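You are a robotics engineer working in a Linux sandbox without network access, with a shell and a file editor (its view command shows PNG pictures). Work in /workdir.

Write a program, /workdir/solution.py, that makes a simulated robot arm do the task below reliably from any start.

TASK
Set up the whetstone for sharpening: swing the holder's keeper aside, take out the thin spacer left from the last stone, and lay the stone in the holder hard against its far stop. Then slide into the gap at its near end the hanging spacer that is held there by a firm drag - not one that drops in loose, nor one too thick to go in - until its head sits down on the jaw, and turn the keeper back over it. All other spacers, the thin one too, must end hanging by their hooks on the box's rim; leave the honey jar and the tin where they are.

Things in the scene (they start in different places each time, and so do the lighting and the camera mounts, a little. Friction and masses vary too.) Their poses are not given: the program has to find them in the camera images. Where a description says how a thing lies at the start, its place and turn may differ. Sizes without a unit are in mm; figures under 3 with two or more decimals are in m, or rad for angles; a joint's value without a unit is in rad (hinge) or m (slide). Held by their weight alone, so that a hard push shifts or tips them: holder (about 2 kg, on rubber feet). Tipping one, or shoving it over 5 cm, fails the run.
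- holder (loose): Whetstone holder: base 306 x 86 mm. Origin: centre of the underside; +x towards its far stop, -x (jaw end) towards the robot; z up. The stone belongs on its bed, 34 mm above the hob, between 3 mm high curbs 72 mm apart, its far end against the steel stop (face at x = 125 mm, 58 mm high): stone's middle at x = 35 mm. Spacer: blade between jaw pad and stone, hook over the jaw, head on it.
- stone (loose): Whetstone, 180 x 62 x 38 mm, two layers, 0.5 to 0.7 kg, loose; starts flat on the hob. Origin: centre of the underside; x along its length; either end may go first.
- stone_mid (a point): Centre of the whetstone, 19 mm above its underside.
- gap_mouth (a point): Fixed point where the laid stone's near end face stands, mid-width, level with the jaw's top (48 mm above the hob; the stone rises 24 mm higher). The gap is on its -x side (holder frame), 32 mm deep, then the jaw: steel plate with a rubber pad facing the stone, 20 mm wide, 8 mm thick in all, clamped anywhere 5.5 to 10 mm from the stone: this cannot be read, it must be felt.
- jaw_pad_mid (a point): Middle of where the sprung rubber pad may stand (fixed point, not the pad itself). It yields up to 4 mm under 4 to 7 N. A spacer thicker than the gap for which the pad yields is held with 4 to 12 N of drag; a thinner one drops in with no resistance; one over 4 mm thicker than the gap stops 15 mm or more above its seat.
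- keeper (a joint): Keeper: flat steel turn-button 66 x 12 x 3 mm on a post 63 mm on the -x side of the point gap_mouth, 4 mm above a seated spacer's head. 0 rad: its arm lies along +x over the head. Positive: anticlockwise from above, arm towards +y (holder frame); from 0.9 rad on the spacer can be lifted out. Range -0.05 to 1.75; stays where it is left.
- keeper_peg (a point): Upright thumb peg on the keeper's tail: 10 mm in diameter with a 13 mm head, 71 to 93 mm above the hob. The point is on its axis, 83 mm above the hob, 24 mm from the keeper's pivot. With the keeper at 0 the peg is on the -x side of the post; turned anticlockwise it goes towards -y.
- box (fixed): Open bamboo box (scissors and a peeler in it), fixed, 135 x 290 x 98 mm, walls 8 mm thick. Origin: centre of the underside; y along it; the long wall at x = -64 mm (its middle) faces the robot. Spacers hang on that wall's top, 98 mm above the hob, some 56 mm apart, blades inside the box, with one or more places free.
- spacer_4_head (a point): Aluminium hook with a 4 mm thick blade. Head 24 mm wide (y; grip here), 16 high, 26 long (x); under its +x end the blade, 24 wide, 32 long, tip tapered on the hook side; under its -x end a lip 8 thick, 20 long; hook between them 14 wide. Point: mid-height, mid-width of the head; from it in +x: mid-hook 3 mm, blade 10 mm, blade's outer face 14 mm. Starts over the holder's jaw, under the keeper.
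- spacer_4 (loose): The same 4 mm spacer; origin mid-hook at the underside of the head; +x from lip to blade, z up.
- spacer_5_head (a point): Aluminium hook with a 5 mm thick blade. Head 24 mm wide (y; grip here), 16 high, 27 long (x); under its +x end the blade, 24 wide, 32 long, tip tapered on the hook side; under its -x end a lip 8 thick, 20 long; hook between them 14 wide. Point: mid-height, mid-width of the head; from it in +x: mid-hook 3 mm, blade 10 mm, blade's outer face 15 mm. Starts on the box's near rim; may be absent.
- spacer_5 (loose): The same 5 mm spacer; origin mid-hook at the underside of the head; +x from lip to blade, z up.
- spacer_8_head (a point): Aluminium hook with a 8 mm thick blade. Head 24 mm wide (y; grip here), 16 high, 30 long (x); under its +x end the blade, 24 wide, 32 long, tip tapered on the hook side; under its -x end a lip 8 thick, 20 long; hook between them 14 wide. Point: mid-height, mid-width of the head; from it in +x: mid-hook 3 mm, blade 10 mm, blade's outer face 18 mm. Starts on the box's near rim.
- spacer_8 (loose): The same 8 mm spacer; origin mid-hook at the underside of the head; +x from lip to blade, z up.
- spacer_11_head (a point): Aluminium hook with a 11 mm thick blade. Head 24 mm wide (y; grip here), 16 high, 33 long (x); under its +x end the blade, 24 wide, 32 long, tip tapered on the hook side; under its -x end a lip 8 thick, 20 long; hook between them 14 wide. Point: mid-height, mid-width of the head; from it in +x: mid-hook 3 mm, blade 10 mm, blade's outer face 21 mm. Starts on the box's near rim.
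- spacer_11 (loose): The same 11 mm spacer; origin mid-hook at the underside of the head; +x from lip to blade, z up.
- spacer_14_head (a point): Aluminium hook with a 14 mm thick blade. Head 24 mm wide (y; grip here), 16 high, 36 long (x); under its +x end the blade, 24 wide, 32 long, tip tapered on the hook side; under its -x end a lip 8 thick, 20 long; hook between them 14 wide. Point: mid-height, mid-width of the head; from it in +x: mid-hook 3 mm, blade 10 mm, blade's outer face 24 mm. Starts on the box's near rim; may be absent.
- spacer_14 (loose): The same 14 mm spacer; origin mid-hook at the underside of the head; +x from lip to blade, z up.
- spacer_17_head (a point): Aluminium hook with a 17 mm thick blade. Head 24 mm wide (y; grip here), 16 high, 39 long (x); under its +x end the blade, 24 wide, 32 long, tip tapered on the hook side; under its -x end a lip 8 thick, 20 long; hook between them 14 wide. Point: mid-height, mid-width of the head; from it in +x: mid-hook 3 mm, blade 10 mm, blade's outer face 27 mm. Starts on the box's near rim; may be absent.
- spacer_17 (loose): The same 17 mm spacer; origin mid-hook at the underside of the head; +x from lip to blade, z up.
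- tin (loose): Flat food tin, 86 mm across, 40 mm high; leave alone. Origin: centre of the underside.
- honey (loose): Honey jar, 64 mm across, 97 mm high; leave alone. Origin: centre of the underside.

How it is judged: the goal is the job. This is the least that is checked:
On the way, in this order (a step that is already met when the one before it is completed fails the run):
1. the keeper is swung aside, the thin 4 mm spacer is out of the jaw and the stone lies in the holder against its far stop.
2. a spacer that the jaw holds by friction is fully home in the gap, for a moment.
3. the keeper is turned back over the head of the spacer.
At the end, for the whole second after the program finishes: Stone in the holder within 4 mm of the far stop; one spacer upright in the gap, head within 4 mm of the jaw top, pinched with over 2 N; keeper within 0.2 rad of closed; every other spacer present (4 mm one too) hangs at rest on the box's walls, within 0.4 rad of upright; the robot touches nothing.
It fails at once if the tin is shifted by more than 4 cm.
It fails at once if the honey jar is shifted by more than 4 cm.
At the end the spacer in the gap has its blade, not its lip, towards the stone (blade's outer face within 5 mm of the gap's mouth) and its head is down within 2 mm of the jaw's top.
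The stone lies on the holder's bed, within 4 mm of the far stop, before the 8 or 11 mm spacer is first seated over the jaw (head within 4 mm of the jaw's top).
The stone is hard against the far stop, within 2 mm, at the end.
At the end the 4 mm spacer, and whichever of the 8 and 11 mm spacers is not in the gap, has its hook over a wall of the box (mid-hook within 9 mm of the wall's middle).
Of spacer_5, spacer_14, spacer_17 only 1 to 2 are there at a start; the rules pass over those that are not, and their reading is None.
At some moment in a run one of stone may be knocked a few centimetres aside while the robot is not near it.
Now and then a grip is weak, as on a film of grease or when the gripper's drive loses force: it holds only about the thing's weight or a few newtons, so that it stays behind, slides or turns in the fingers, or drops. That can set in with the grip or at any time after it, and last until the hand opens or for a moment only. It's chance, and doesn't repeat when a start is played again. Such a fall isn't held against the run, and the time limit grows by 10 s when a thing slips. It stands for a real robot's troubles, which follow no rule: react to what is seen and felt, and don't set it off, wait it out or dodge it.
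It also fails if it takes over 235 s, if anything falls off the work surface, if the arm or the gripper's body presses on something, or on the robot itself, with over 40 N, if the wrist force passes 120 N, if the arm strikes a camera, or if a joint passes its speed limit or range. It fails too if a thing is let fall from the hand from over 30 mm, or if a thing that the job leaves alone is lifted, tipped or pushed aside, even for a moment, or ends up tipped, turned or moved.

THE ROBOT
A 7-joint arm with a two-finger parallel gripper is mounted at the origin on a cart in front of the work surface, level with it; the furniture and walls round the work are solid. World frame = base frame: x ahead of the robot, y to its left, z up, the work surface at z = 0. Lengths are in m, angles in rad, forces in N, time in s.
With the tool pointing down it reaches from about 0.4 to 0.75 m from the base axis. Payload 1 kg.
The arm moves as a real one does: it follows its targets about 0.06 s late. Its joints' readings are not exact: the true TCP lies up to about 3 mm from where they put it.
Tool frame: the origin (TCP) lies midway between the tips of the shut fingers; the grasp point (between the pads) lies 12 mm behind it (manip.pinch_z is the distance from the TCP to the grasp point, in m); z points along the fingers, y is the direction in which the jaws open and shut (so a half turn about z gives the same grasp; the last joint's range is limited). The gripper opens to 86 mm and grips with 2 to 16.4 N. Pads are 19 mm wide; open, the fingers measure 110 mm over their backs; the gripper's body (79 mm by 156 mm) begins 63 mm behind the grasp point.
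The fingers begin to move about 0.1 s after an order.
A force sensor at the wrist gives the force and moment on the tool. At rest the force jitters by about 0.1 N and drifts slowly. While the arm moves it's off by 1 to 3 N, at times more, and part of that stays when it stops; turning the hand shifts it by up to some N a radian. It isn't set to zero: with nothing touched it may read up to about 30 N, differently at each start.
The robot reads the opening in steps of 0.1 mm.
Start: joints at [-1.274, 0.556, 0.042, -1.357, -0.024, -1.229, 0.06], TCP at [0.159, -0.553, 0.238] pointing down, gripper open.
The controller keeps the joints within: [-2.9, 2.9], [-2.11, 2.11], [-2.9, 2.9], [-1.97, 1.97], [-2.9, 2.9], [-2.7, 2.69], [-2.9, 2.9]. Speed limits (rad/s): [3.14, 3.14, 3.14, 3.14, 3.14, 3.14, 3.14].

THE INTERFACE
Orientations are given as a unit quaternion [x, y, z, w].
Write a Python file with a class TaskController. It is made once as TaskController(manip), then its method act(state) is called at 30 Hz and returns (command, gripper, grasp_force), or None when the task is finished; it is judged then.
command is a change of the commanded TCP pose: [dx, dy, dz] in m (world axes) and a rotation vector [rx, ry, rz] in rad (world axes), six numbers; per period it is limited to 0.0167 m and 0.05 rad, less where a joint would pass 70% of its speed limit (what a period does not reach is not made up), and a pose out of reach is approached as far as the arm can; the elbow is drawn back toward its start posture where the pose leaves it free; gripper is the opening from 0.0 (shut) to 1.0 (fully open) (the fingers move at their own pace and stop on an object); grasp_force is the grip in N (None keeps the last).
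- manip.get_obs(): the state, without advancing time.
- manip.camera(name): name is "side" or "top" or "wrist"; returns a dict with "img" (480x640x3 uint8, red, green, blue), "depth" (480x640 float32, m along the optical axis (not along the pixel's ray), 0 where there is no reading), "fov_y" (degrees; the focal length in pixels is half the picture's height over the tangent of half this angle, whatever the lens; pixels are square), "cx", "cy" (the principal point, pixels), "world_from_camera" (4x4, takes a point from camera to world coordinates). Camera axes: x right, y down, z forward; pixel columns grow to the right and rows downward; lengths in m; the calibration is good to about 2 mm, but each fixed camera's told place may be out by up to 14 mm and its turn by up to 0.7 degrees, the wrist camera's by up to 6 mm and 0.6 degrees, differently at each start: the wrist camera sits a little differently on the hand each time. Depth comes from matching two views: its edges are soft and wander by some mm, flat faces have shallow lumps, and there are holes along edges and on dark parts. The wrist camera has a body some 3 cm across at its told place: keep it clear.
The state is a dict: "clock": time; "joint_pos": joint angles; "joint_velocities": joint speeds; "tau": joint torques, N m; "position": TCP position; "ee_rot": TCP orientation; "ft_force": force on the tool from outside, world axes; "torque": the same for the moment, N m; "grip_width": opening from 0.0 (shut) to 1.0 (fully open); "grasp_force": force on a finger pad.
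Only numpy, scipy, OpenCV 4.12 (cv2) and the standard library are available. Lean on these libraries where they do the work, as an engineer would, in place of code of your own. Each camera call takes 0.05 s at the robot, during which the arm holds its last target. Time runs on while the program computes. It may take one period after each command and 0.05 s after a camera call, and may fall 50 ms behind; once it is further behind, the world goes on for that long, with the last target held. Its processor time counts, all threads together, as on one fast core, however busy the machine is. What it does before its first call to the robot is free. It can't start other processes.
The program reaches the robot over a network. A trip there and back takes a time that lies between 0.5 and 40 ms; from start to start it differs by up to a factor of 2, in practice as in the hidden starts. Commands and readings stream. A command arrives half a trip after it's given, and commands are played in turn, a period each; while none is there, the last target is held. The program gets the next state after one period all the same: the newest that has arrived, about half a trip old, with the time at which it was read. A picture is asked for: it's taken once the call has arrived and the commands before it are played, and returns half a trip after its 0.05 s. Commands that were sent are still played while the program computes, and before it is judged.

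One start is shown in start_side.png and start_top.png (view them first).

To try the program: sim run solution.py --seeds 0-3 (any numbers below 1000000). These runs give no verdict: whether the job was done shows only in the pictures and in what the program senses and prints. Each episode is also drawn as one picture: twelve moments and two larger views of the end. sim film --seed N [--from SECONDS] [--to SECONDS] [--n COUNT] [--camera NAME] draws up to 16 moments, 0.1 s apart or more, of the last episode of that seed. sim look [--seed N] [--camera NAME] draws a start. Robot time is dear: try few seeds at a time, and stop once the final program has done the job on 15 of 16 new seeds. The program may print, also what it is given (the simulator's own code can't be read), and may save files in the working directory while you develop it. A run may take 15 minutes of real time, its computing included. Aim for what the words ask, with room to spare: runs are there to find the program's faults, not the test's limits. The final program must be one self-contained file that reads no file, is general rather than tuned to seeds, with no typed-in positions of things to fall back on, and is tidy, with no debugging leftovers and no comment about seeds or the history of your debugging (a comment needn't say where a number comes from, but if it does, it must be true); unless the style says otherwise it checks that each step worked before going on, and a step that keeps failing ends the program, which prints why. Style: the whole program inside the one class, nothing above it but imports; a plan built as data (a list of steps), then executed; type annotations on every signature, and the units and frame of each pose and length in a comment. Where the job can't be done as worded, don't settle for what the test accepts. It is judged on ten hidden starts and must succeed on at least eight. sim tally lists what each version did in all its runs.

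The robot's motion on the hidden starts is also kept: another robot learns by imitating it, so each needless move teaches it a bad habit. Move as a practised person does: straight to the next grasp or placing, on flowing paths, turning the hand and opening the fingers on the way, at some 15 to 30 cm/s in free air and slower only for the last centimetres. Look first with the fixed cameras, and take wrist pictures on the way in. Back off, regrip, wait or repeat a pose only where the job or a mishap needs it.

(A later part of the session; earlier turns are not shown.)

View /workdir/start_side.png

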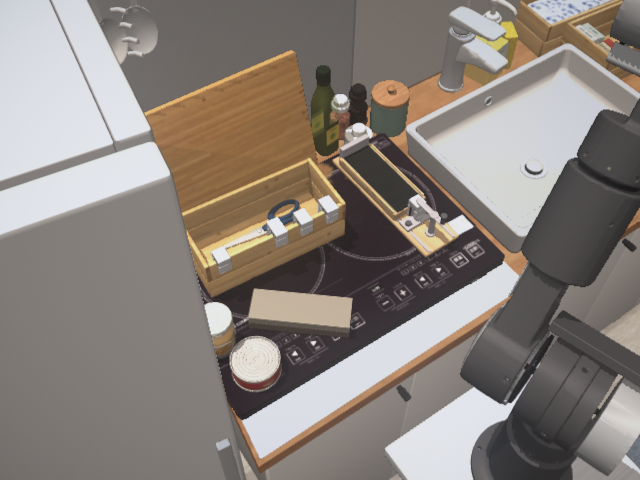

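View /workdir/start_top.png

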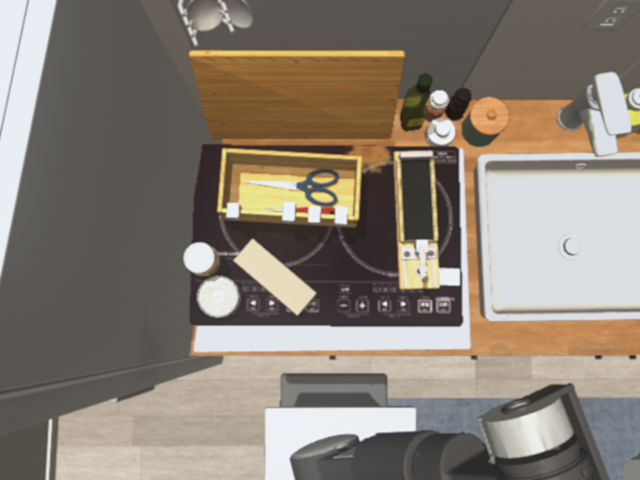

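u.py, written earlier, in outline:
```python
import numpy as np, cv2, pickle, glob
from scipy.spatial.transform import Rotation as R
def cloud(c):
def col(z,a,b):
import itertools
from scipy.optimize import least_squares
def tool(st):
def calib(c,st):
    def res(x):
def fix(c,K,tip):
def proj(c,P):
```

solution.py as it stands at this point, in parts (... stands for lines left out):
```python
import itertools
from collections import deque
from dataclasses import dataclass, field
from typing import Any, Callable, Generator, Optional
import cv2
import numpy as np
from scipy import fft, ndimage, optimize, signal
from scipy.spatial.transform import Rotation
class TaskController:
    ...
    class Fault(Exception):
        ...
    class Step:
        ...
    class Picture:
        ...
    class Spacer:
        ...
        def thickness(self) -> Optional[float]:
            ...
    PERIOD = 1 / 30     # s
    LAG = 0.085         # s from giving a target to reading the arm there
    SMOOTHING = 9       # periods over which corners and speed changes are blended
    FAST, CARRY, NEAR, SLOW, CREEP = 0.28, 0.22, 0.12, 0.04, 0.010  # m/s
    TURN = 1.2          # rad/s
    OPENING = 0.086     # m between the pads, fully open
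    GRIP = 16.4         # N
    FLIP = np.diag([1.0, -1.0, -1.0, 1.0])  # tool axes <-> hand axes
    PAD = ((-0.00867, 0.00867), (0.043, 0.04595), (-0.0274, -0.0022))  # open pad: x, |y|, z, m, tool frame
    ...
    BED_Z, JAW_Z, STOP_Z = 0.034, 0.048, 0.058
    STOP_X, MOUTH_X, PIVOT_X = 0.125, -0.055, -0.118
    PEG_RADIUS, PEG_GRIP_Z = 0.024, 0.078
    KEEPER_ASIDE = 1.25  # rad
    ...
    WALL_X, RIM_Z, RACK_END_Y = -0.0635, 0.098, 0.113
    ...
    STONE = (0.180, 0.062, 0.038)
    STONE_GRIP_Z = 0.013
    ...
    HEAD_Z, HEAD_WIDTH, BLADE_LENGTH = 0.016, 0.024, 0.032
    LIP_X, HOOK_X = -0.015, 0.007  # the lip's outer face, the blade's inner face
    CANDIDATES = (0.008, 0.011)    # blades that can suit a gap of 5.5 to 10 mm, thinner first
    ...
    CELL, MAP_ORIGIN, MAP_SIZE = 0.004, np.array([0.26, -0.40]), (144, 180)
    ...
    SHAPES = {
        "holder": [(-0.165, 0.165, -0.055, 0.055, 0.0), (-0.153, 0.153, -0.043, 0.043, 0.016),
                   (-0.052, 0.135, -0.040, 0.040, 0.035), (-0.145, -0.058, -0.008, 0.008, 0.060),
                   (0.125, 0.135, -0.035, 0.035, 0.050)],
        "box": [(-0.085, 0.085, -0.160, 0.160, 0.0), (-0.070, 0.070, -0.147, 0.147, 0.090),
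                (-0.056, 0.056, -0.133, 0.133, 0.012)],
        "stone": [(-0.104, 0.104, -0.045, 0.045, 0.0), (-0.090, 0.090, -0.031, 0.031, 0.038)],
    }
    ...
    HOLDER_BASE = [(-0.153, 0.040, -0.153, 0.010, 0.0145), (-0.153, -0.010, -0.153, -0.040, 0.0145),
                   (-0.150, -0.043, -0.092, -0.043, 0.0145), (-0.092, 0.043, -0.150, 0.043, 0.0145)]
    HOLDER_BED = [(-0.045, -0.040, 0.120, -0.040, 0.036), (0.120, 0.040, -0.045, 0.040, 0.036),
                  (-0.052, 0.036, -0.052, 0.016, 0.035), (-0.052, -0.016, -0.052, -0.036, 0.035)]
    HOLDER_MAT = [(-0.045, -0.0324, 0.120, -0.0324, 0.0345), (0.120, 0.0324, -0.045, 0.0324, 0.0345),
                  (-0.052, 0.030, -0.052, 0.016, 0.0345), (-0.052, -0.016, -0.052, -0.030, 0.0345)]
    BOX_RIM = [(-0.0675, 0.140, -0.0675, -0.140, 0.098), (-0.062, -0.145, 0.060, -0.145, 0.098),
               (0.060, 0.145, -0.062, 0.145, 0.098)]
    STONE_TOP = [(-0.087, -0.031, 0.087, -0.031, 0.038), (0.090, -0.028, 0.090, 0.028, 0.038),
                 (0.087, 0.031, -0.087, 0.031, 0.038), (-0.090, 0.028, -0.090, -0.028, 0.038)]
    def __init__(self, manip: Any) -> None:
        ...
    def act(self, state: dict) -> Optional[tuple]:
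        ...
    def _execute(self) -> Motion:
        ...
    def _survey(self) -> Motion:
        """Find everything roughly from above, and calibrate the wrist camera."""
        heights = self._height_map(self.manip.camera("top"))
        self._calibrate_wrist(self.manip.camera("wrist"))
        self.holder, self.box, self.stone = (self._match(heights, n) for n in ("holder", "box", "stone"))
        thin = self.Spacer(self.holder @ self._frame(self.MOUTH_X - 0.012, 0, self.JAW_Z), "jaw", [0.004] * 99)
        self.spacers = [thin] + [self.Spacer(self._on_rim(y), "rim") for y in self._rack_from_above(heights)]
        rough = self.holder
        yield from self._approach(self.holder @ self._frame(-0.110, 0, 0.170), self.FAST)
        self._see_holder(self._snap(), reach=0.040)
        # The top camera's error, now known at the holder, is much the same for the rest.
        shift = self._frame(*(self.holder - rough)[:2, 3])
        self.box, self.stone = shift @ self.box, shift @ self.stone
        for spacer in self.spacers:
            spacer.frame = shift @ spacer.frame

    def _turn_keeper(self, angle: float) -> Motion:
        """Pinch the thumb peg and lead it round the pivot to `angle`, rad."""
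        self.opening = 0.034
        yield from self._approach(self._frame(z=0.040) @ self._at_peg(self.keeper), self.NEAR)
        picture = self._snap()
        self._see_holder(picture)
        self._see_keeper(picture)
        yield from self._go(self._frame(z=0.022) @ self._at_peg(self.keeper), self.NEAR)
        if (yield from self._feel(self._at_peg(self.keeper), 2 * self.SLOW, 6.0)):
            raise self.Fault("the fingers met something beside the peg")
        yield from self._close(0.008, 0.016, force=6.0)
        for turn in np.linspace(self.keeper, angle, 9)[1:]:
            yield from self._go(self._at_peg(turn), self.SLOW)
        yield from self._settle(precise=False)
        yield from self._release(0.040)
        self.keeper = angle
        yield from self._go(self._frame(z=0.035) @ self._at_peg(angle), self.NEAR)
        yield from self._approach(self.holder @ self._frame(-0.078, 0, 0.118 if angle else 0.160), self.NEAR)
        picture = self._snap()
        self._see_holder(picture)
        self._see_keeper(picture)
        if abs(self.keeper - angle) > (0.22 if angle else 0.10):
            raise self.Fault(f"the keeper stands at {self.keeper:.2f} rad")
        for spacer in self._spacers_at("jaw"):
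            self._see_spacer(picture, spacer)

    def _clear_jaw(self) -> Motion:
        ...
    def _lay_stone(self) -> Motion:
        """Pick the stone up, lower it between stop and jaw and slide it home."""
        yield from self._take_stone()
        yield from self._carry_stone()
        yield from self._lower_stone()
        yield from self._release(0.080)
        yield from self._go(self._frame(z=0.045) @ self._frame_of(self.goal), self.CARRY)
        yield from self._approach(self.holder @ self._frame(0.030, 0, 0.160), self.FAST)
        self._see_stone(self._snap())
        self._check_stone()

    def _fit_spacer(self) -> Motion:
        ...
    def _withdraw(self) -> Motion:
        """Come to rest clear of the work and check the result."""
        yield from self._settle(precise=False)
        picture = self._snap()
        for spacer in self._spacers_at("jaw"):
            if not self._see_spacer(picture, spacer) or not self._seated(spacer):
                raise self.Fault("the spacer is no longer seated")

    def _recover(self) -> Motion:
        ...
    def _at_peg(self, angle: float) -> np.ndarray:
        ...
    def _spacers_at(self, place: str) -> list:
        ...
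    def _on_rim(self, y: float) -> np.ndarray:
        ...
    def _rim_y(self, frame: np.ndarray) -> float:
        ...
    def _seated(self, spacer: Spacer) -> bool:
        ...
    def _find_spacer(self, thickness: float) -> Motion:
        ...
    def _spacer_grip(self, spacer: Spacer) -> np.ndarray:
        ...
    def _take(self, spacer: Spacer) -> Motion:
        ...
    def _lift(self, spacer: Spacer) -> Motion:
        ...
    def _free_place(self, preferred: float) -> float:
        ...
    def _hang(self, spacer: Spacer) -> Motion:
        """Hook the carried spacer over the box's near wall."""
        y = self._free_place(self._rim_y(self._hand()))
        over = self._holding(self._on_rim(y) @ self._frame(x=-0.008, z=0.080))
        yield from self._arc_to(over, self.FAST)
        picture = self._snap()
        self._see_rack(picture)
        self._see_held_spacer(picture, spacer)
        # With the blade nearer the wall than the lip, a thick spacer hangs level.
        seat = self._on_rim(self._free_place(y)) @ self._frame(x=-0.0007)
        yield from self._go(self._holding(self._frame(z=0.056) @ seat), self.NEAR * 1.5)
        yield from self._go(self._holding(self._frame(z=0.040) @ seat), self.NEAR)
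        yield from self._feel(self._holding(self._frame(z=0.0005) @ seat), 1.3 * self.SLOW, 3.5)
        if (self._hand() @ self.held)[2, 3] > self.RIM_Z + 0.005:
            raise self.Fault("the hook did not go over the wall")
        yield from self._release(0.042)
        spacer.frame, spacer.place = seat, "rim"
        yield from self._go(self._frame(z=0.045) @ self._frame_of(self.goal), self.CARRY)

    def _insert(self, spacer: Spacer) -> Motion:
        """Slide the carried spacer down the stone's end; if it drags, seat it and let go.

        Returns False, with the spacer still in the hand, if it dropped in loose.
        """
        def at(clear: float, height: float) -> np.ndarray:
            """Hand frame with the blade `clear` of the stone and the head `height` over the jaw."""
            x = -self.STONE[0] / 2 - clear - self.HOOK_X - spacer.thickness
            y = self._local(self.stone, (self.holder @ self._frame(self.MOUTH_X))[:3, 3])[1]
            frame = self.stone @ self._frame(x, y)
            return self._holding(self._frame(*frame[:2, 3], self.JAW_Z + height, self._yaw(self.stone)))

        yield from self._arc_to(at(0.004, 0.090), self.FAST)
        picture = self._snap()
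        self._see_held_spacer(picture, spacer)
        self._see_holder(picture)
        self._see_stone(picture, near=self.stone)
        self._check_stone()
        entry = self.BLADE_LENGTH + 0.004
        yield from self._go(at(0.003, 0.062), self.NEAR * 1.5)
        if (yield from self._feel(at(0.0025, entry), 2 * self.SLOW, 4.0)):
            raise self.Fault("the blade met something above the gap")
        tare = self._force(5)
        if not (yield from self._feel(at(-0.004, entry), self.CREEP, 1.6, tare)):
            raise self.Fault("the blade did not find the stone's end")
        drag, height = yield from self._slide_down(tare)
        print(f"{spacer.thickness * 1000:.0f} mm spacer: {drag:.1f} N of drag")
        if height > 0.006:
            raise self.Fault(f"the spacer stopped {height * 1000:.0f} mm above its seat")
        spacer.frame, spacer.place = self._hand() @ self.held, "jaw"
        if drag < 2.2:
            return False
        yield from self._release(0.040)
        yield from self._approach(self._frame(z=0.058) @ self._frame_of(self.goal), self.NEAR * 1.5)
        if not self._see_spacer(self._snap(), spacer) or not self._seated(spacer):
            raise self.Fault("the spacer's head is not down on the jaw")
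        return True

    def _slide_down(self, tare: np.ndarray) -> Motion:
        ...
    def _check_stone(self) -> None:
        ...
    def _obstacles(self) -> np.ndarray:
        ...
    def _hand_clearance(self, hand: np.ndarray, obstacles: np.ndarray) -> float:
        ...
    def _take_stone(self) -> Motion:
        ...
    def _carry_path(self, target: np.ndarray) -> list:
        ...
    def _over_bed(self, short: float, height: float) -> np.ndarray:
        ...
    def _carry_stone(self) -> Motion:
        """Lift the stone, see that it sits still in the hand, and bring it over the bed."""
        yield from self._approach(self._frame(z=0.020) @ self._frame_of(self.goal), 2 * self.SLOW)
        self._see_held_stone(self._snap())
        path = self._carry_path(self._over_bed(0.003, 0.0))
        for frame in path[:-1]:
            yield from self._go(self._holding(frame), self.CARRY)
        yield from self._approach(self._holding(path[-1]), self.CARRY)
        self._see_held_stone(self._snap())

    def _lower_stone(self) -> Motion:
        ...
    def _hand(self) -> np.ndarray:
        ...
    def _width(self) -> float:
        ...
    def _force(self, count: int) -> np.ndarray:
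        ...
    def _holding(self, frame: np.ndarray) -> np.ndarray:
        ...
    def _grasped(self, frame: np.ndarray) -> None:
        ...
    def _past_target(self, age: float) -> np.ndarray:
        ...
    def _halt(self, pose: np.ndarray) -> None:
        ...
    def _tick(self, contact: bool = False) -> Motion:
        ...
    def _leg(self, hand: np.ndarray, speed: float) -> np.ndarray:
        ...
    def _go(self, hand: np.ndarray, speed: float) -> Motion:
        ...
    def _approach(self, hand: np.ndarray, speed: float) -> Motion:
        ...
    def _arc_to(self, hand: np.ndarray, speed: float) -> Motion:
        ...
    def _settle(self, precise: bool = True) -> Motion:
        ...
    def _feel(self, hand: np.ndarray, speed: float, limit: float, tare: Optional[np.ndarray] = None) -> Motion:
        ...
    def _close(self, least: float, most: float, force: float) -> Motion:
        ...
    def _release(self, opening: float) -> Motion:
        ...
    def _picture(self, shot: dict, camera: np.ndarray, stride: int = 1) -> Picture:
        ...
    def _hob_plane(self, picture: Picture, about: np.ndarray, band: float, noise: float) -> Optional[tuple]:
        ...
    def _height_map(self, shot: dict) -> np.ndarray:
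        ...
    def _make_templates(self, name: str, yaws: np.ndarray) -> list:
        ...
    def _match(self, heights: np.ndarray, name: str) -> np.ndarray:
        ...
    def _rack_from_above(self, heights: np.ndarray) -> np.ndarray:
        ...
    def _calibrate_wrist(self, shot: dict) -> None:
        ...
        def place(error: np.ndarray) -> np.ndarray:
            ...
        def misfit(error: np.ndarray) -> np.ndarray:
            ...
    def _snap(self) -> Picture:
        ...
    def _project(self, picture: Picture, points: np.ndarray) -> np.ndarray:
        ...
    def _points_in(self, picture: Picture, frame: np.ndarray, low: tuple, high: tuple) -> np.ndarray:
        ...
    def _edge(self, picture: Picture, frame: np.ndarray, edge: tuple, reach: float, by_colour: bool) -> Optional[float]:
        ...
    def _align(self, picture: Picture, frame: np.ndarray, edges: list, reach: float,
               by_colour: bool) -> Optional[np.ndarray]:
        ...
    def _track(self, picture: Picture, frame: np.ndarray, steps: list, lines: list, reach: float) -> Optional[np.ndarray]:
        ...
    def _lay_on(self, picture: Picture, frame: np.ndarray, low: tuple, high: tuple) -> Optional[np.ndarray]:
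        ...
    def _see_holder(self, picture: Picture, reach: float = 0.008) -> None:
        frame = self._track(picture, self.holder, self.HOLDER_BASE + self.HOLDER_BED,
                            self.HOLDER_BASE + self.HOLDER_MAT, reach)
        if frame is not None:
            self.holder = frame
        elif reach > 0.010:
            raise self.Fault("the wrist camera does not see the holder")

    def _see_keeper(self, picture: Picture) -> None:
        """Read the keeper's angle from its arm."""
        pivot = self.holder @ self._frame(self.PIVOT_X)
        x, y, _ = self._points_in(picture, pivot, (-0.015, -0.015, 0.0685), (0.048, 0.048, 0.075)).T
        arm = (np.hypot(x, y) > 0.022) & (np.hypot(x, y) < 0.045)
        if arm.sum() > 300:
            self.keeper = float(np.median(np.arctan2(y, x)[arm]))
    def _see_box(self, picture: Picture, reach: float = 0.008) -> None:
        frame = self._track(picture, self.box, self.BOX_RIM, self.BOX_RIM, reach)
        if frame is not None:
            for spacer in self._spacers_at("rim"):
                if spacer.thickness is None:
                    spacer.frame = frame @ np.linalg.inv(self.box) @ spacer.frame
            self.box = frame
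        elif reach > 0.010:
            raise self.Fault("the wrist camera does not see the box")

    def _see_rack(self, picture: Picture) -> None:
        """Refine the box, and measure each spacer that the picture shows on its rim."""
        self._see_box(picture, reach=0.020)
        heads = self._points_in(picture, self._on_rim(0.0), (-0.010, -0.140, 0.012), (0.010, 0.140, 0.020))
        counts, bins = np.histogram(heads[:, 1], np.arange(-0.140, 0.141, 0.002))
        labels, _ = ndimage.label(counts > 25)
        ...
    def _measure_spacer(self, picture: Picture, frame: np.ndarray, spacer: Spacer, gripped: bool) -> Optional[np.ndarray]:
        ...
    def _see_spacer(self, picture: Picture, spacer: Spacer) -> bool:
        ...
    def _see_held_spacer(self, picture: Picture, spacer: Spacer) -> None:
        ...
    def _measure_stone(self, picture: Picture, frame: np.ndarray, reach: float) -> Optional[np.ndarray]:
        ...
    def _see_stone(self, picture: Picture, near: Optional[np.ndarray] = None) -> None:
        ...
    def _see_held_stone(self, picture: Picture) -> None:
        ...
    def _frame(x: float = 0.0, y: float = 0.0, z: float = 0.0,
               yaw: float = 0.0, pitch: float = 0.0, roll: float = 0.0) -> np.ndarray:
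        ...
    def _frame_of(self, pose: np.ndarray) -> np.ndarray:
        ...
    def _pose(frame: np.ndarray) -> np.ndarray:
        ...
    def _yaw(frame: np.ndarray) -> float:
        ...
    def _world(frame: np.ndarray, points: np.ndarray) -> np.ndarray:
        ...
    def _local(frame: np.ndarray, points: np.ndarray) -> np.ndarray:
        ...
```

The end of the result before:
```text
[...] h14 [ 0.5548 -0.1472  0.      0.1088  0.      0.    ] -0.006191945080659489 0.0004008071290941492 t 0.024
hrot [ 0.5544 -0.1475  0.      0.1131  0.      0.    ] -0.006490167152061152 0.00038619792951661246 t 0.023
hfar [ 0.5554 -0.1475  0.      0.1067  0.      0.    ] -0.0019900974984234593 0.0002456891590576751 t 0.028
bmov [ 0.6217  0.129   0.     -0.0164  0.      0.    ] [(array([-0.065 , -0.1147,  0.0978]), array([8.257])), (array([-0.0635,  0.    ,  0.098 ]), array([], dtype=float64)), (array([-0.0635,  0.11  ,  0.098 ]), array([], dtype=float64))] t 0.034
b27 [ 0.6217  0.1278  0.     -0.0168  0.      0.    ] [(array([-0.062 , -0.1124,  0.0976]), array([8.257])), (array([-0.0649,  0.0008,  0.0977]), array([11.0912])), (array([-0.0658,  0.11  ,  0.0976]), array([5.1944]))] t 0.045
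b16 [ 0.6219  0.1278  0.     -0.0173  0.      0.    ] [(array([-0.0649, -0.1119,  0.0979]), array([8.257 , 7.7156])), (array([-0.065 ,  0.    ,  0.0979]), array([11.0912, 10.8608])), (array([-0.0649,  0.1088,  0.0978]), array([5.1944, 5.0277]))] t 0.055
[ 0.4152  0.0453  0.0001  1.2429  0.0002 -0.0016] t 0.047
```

```bash
cd /workdir; python3 - <<'E'
s=open('solution.py').read()
s=s.replace('''        heights = self._height_map(self.manip.camera("top"))
        self._calibrate_wrist(self.manip.camera("wrist"))
''','''        self._calibrate_wrist(self.manip.camera("wrist"))
        heights = self._height_map(self.manip.camera("top"))
''')
s=s.replace("self._frame(-0.110, 0, 0.170)","self._frame(-0.095, 0, 0.185)")
s=s.replace('''        if frame is not None:
            self.holder = frame
        elif reach > 0.010:
            raise self.Fault("the wrist camera does not see the holder")
''','''        if reach > 0.010:
            if frame is None:
                raise self.Fault("the wrist camera does not see the holder")
            self.holder = frame
        elif frame is not None:
            # A close view shows too short a piece to better the yaw, unless the holder has turned.
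            turned = self._yaw(frame) - self._yaw(self.holder)
            end = self._frame(-0.100)
            self.holder = frame @ end @ self._frame(yaw=-turned if abs(turned) < 0.012 else 0.0) @ np.linalg.inv(end)
''')
open('solution.py','w').write(s)
E
cat > dbg_tail.py <<'E'

import pickle, os, inspect, time
Base=TaskController
class Cam:
    def __init__(s,m,o): s.m=m;s.o=o;s.pinch_z=m.pinch_z
    def camera(s,n):
        c=s.m.camera(n);s.o.pics.append((n,s.o.state['clock'],s.o.where(),c));return c
    def get_obs(s): return s.m.get_obs()
class TaskController(Base):
    def __init__(s,m):
        s.pics=[];s.log=[];s.notes=[]
        Base.__init__(s,Cam(m,s))
    def where(s):
        g=s.program;n=[]
        while g is not None and hasattr(g,'gi_code'):
            n.append(g.gi_code.co_name);g=g.gi_yieldfrom
        return '/'.join(x.strip('_') for x in n[1:] if x!='_tick')
    def note(s,*a): s.notes.append((s.state['clock'],' '.join(str(np.round(x,4)) if isinstance(x,(np.ndarray,float)) else str(x) for x in a)))
    def act(s,st):
        try: r=Base.act(s,st)
        except Exception:
            import traceback;traceback.print_exc();r=None
        s.log.append((st,np.array(s.targets[-1][1:]),s.trim.copy(),s.where(),s.floor,s.opening))
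        if not hasattr(s,'fn'): s.fn='/workdir/d/r_%d_%d'%(int(abs(st['ft_force'][0])*1e4),os.getpid());print(s.fn)
        if r is None: pickle.dump(s.pics,open(s.fn+'.pics','wb'))
        if r is None or len(s.log)%150==0: pickle.dump((s.log,s.notes),open(s.fn+'.log','wb'))
        return r
def wrap(name,fn):
    def f(s,*a,**k):
        try: return getattr(Base,name)(s,*a,**k)
        finally: s.note(name,*fn(s,*a))
    setattr(TaskController,name,f)
rel=lambda s,a,b:s._pose(np.linalg.inv(a)@b)
wrap('_see_holder',lambda s,*a:(s._pose(s.holder),s.floor))
wrap('_see_keeper',lambda s,*a:(s.keeper,))
wrap('_see_box',lambda s,*a:(s._pose(s.box),s.floor))
wrap('_see_stone',lambda s,*a:(s._pose(s.stone),rel(s,s.holder,s.stone)))
wrap('_see_held_stone',lambda s,*a:(s._pose(s.held),))
wrap('_see_held_spacer',lambda s,*a:(s._pose(s.held),))
wrap('_grasped',lambda s,*a:(s._pose(s.held),s.held_width))
wrap('_see_spacer',lambda s,p,k:(k.place,rel(s,s.box if k.place=='rim' else s.holder,k.frame),np.array(k.readings[-4:])*1000))
E
cat > go.sh <<'E'
#!/bin/bash
cd /workdir; cat solution.py dbg_tail.py $2 > dbg.py; sim run dbg.py --seeds $1
E
chmod +x go.sh
cat > lg.py <<'E'
from u import *
import sys
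f=glob.glob('d/r_*'+sys.argv[1]+'.log')[0]
log,notes=pickle.load(open(f,'rb'))
if len(sys.argv)==2:
    ev=list(notes);last=None
    for st,tg,tr,w,fl,op in log:
        if w!=last: ev.append((st['clock']+1e-4,'   '+w));last=w
    for t,n in sorted(ev,key=lambda e:e[0]): print(f'{t:.2f}',n)
elif sys.argv[2]=='n':
    for t,n in notes: print(f'{t:.2f}',n)
else:
    a,b=map(float,sys.argv[2:4]);k=int(sys.argv[4]) if len(sys.argv)>4 else 1
    for st,tg,tr,w,fl,op in [l for l in log if a<=l[0]['clock']<=b][::k]:
        print(f"{st['clock']:.2f}",(tg[:3]*1000).round(1),((st['position']-[0,0,fl]-tg[:3])*1000).round(1),st['ft_force'].round(1),f"w{st['grip_width']*86:.1f} g{st['grasp_force']:.1f}",w.split('/',1)[-1])
E
cat > pl.py <<'E'
from u import *
import sys
f=glob.glob('d/r_*'+sys.argv[1]+'.log')[0]
log,notes=pickle.load(open(f,'rb'))
t=np.array([l[0]['clock'] for l in log]);a,b=(map(float,sys.argv[2:4]) if len(sys.argv)>2 else (0,t[-1]))
F=np.array([l[0]['ft_force'] for l in log]);F-=F[0];P=np.array([l[0]['position'] for l in log])
V=np.linalg.norm(np.gradient(P,t,axis=0),axis=1)
W=1900;im=np.full((1100,W,3),255,np.uint8);X=(t-a)/(b-a)*W
def line(y,y0,s,c): cv2.polylines(im,[np.c_[X,y0-y*s].astype(np.int32)],False,c,1,cv2.LINE_AA)
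for k in range(int(a),int(b)+1): x=int((k-a)/(b-a)*W);cv2.line(im,(x,0),(x,1100),(230,230,230));cv2.putText(im,str(k),(x,1095),0,.35,(0,0,0))
for k in range(-15,25,5): cv2.line(im,(0,300-k*12),(W,300-k*12),(220,220,220))
for i,c in enumerate([(0,0,255),(0,160,0),(255,0,0)]): line(F[:,i],300,12,c);line(np.array([l[2][i] for l in log]),1020,8000,c)
line(V,750,700,(0,0,0));line(P[:,2],750,1000,(255,0,0));line(np.array([l[0]['grip_width'] for l in log]),950,170,(0,0,0));line(np.array([l[0]['grasp_force'] for l in log]),950,10,(0,0,255))
cv2.imwrite('o.png',im)
E
./go.sh 0
```

```text
seed 0: ran (20.81 s, 0.06 s of it while the program computed)
  peaks (forces smoothed over 0.04 s; joint_speed as a share of its limit): {'wrist_N': 8.7, 'joint_speed': 0.36}
  printed:
    /workdir/d/r_31968_1538
    6.5 s: 'swing the keeper aside', try 1: the keeper stands at 0.90 rad
    10.8 s: 'swing the keeper aside', try 2: the keeper stands at 0.95 rad
    15.1 s: 'swing the keeper aside', try 3: the keeper stands at 0.96 rad
    19.4 s: 'swing the keeper aside', try 4: the keeper stands at 0.98 rad
    Giving up: could not swing the keeper aside.
seed 0 drawn, picture: /workdir/pics/film_21_0.png
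1 run
```

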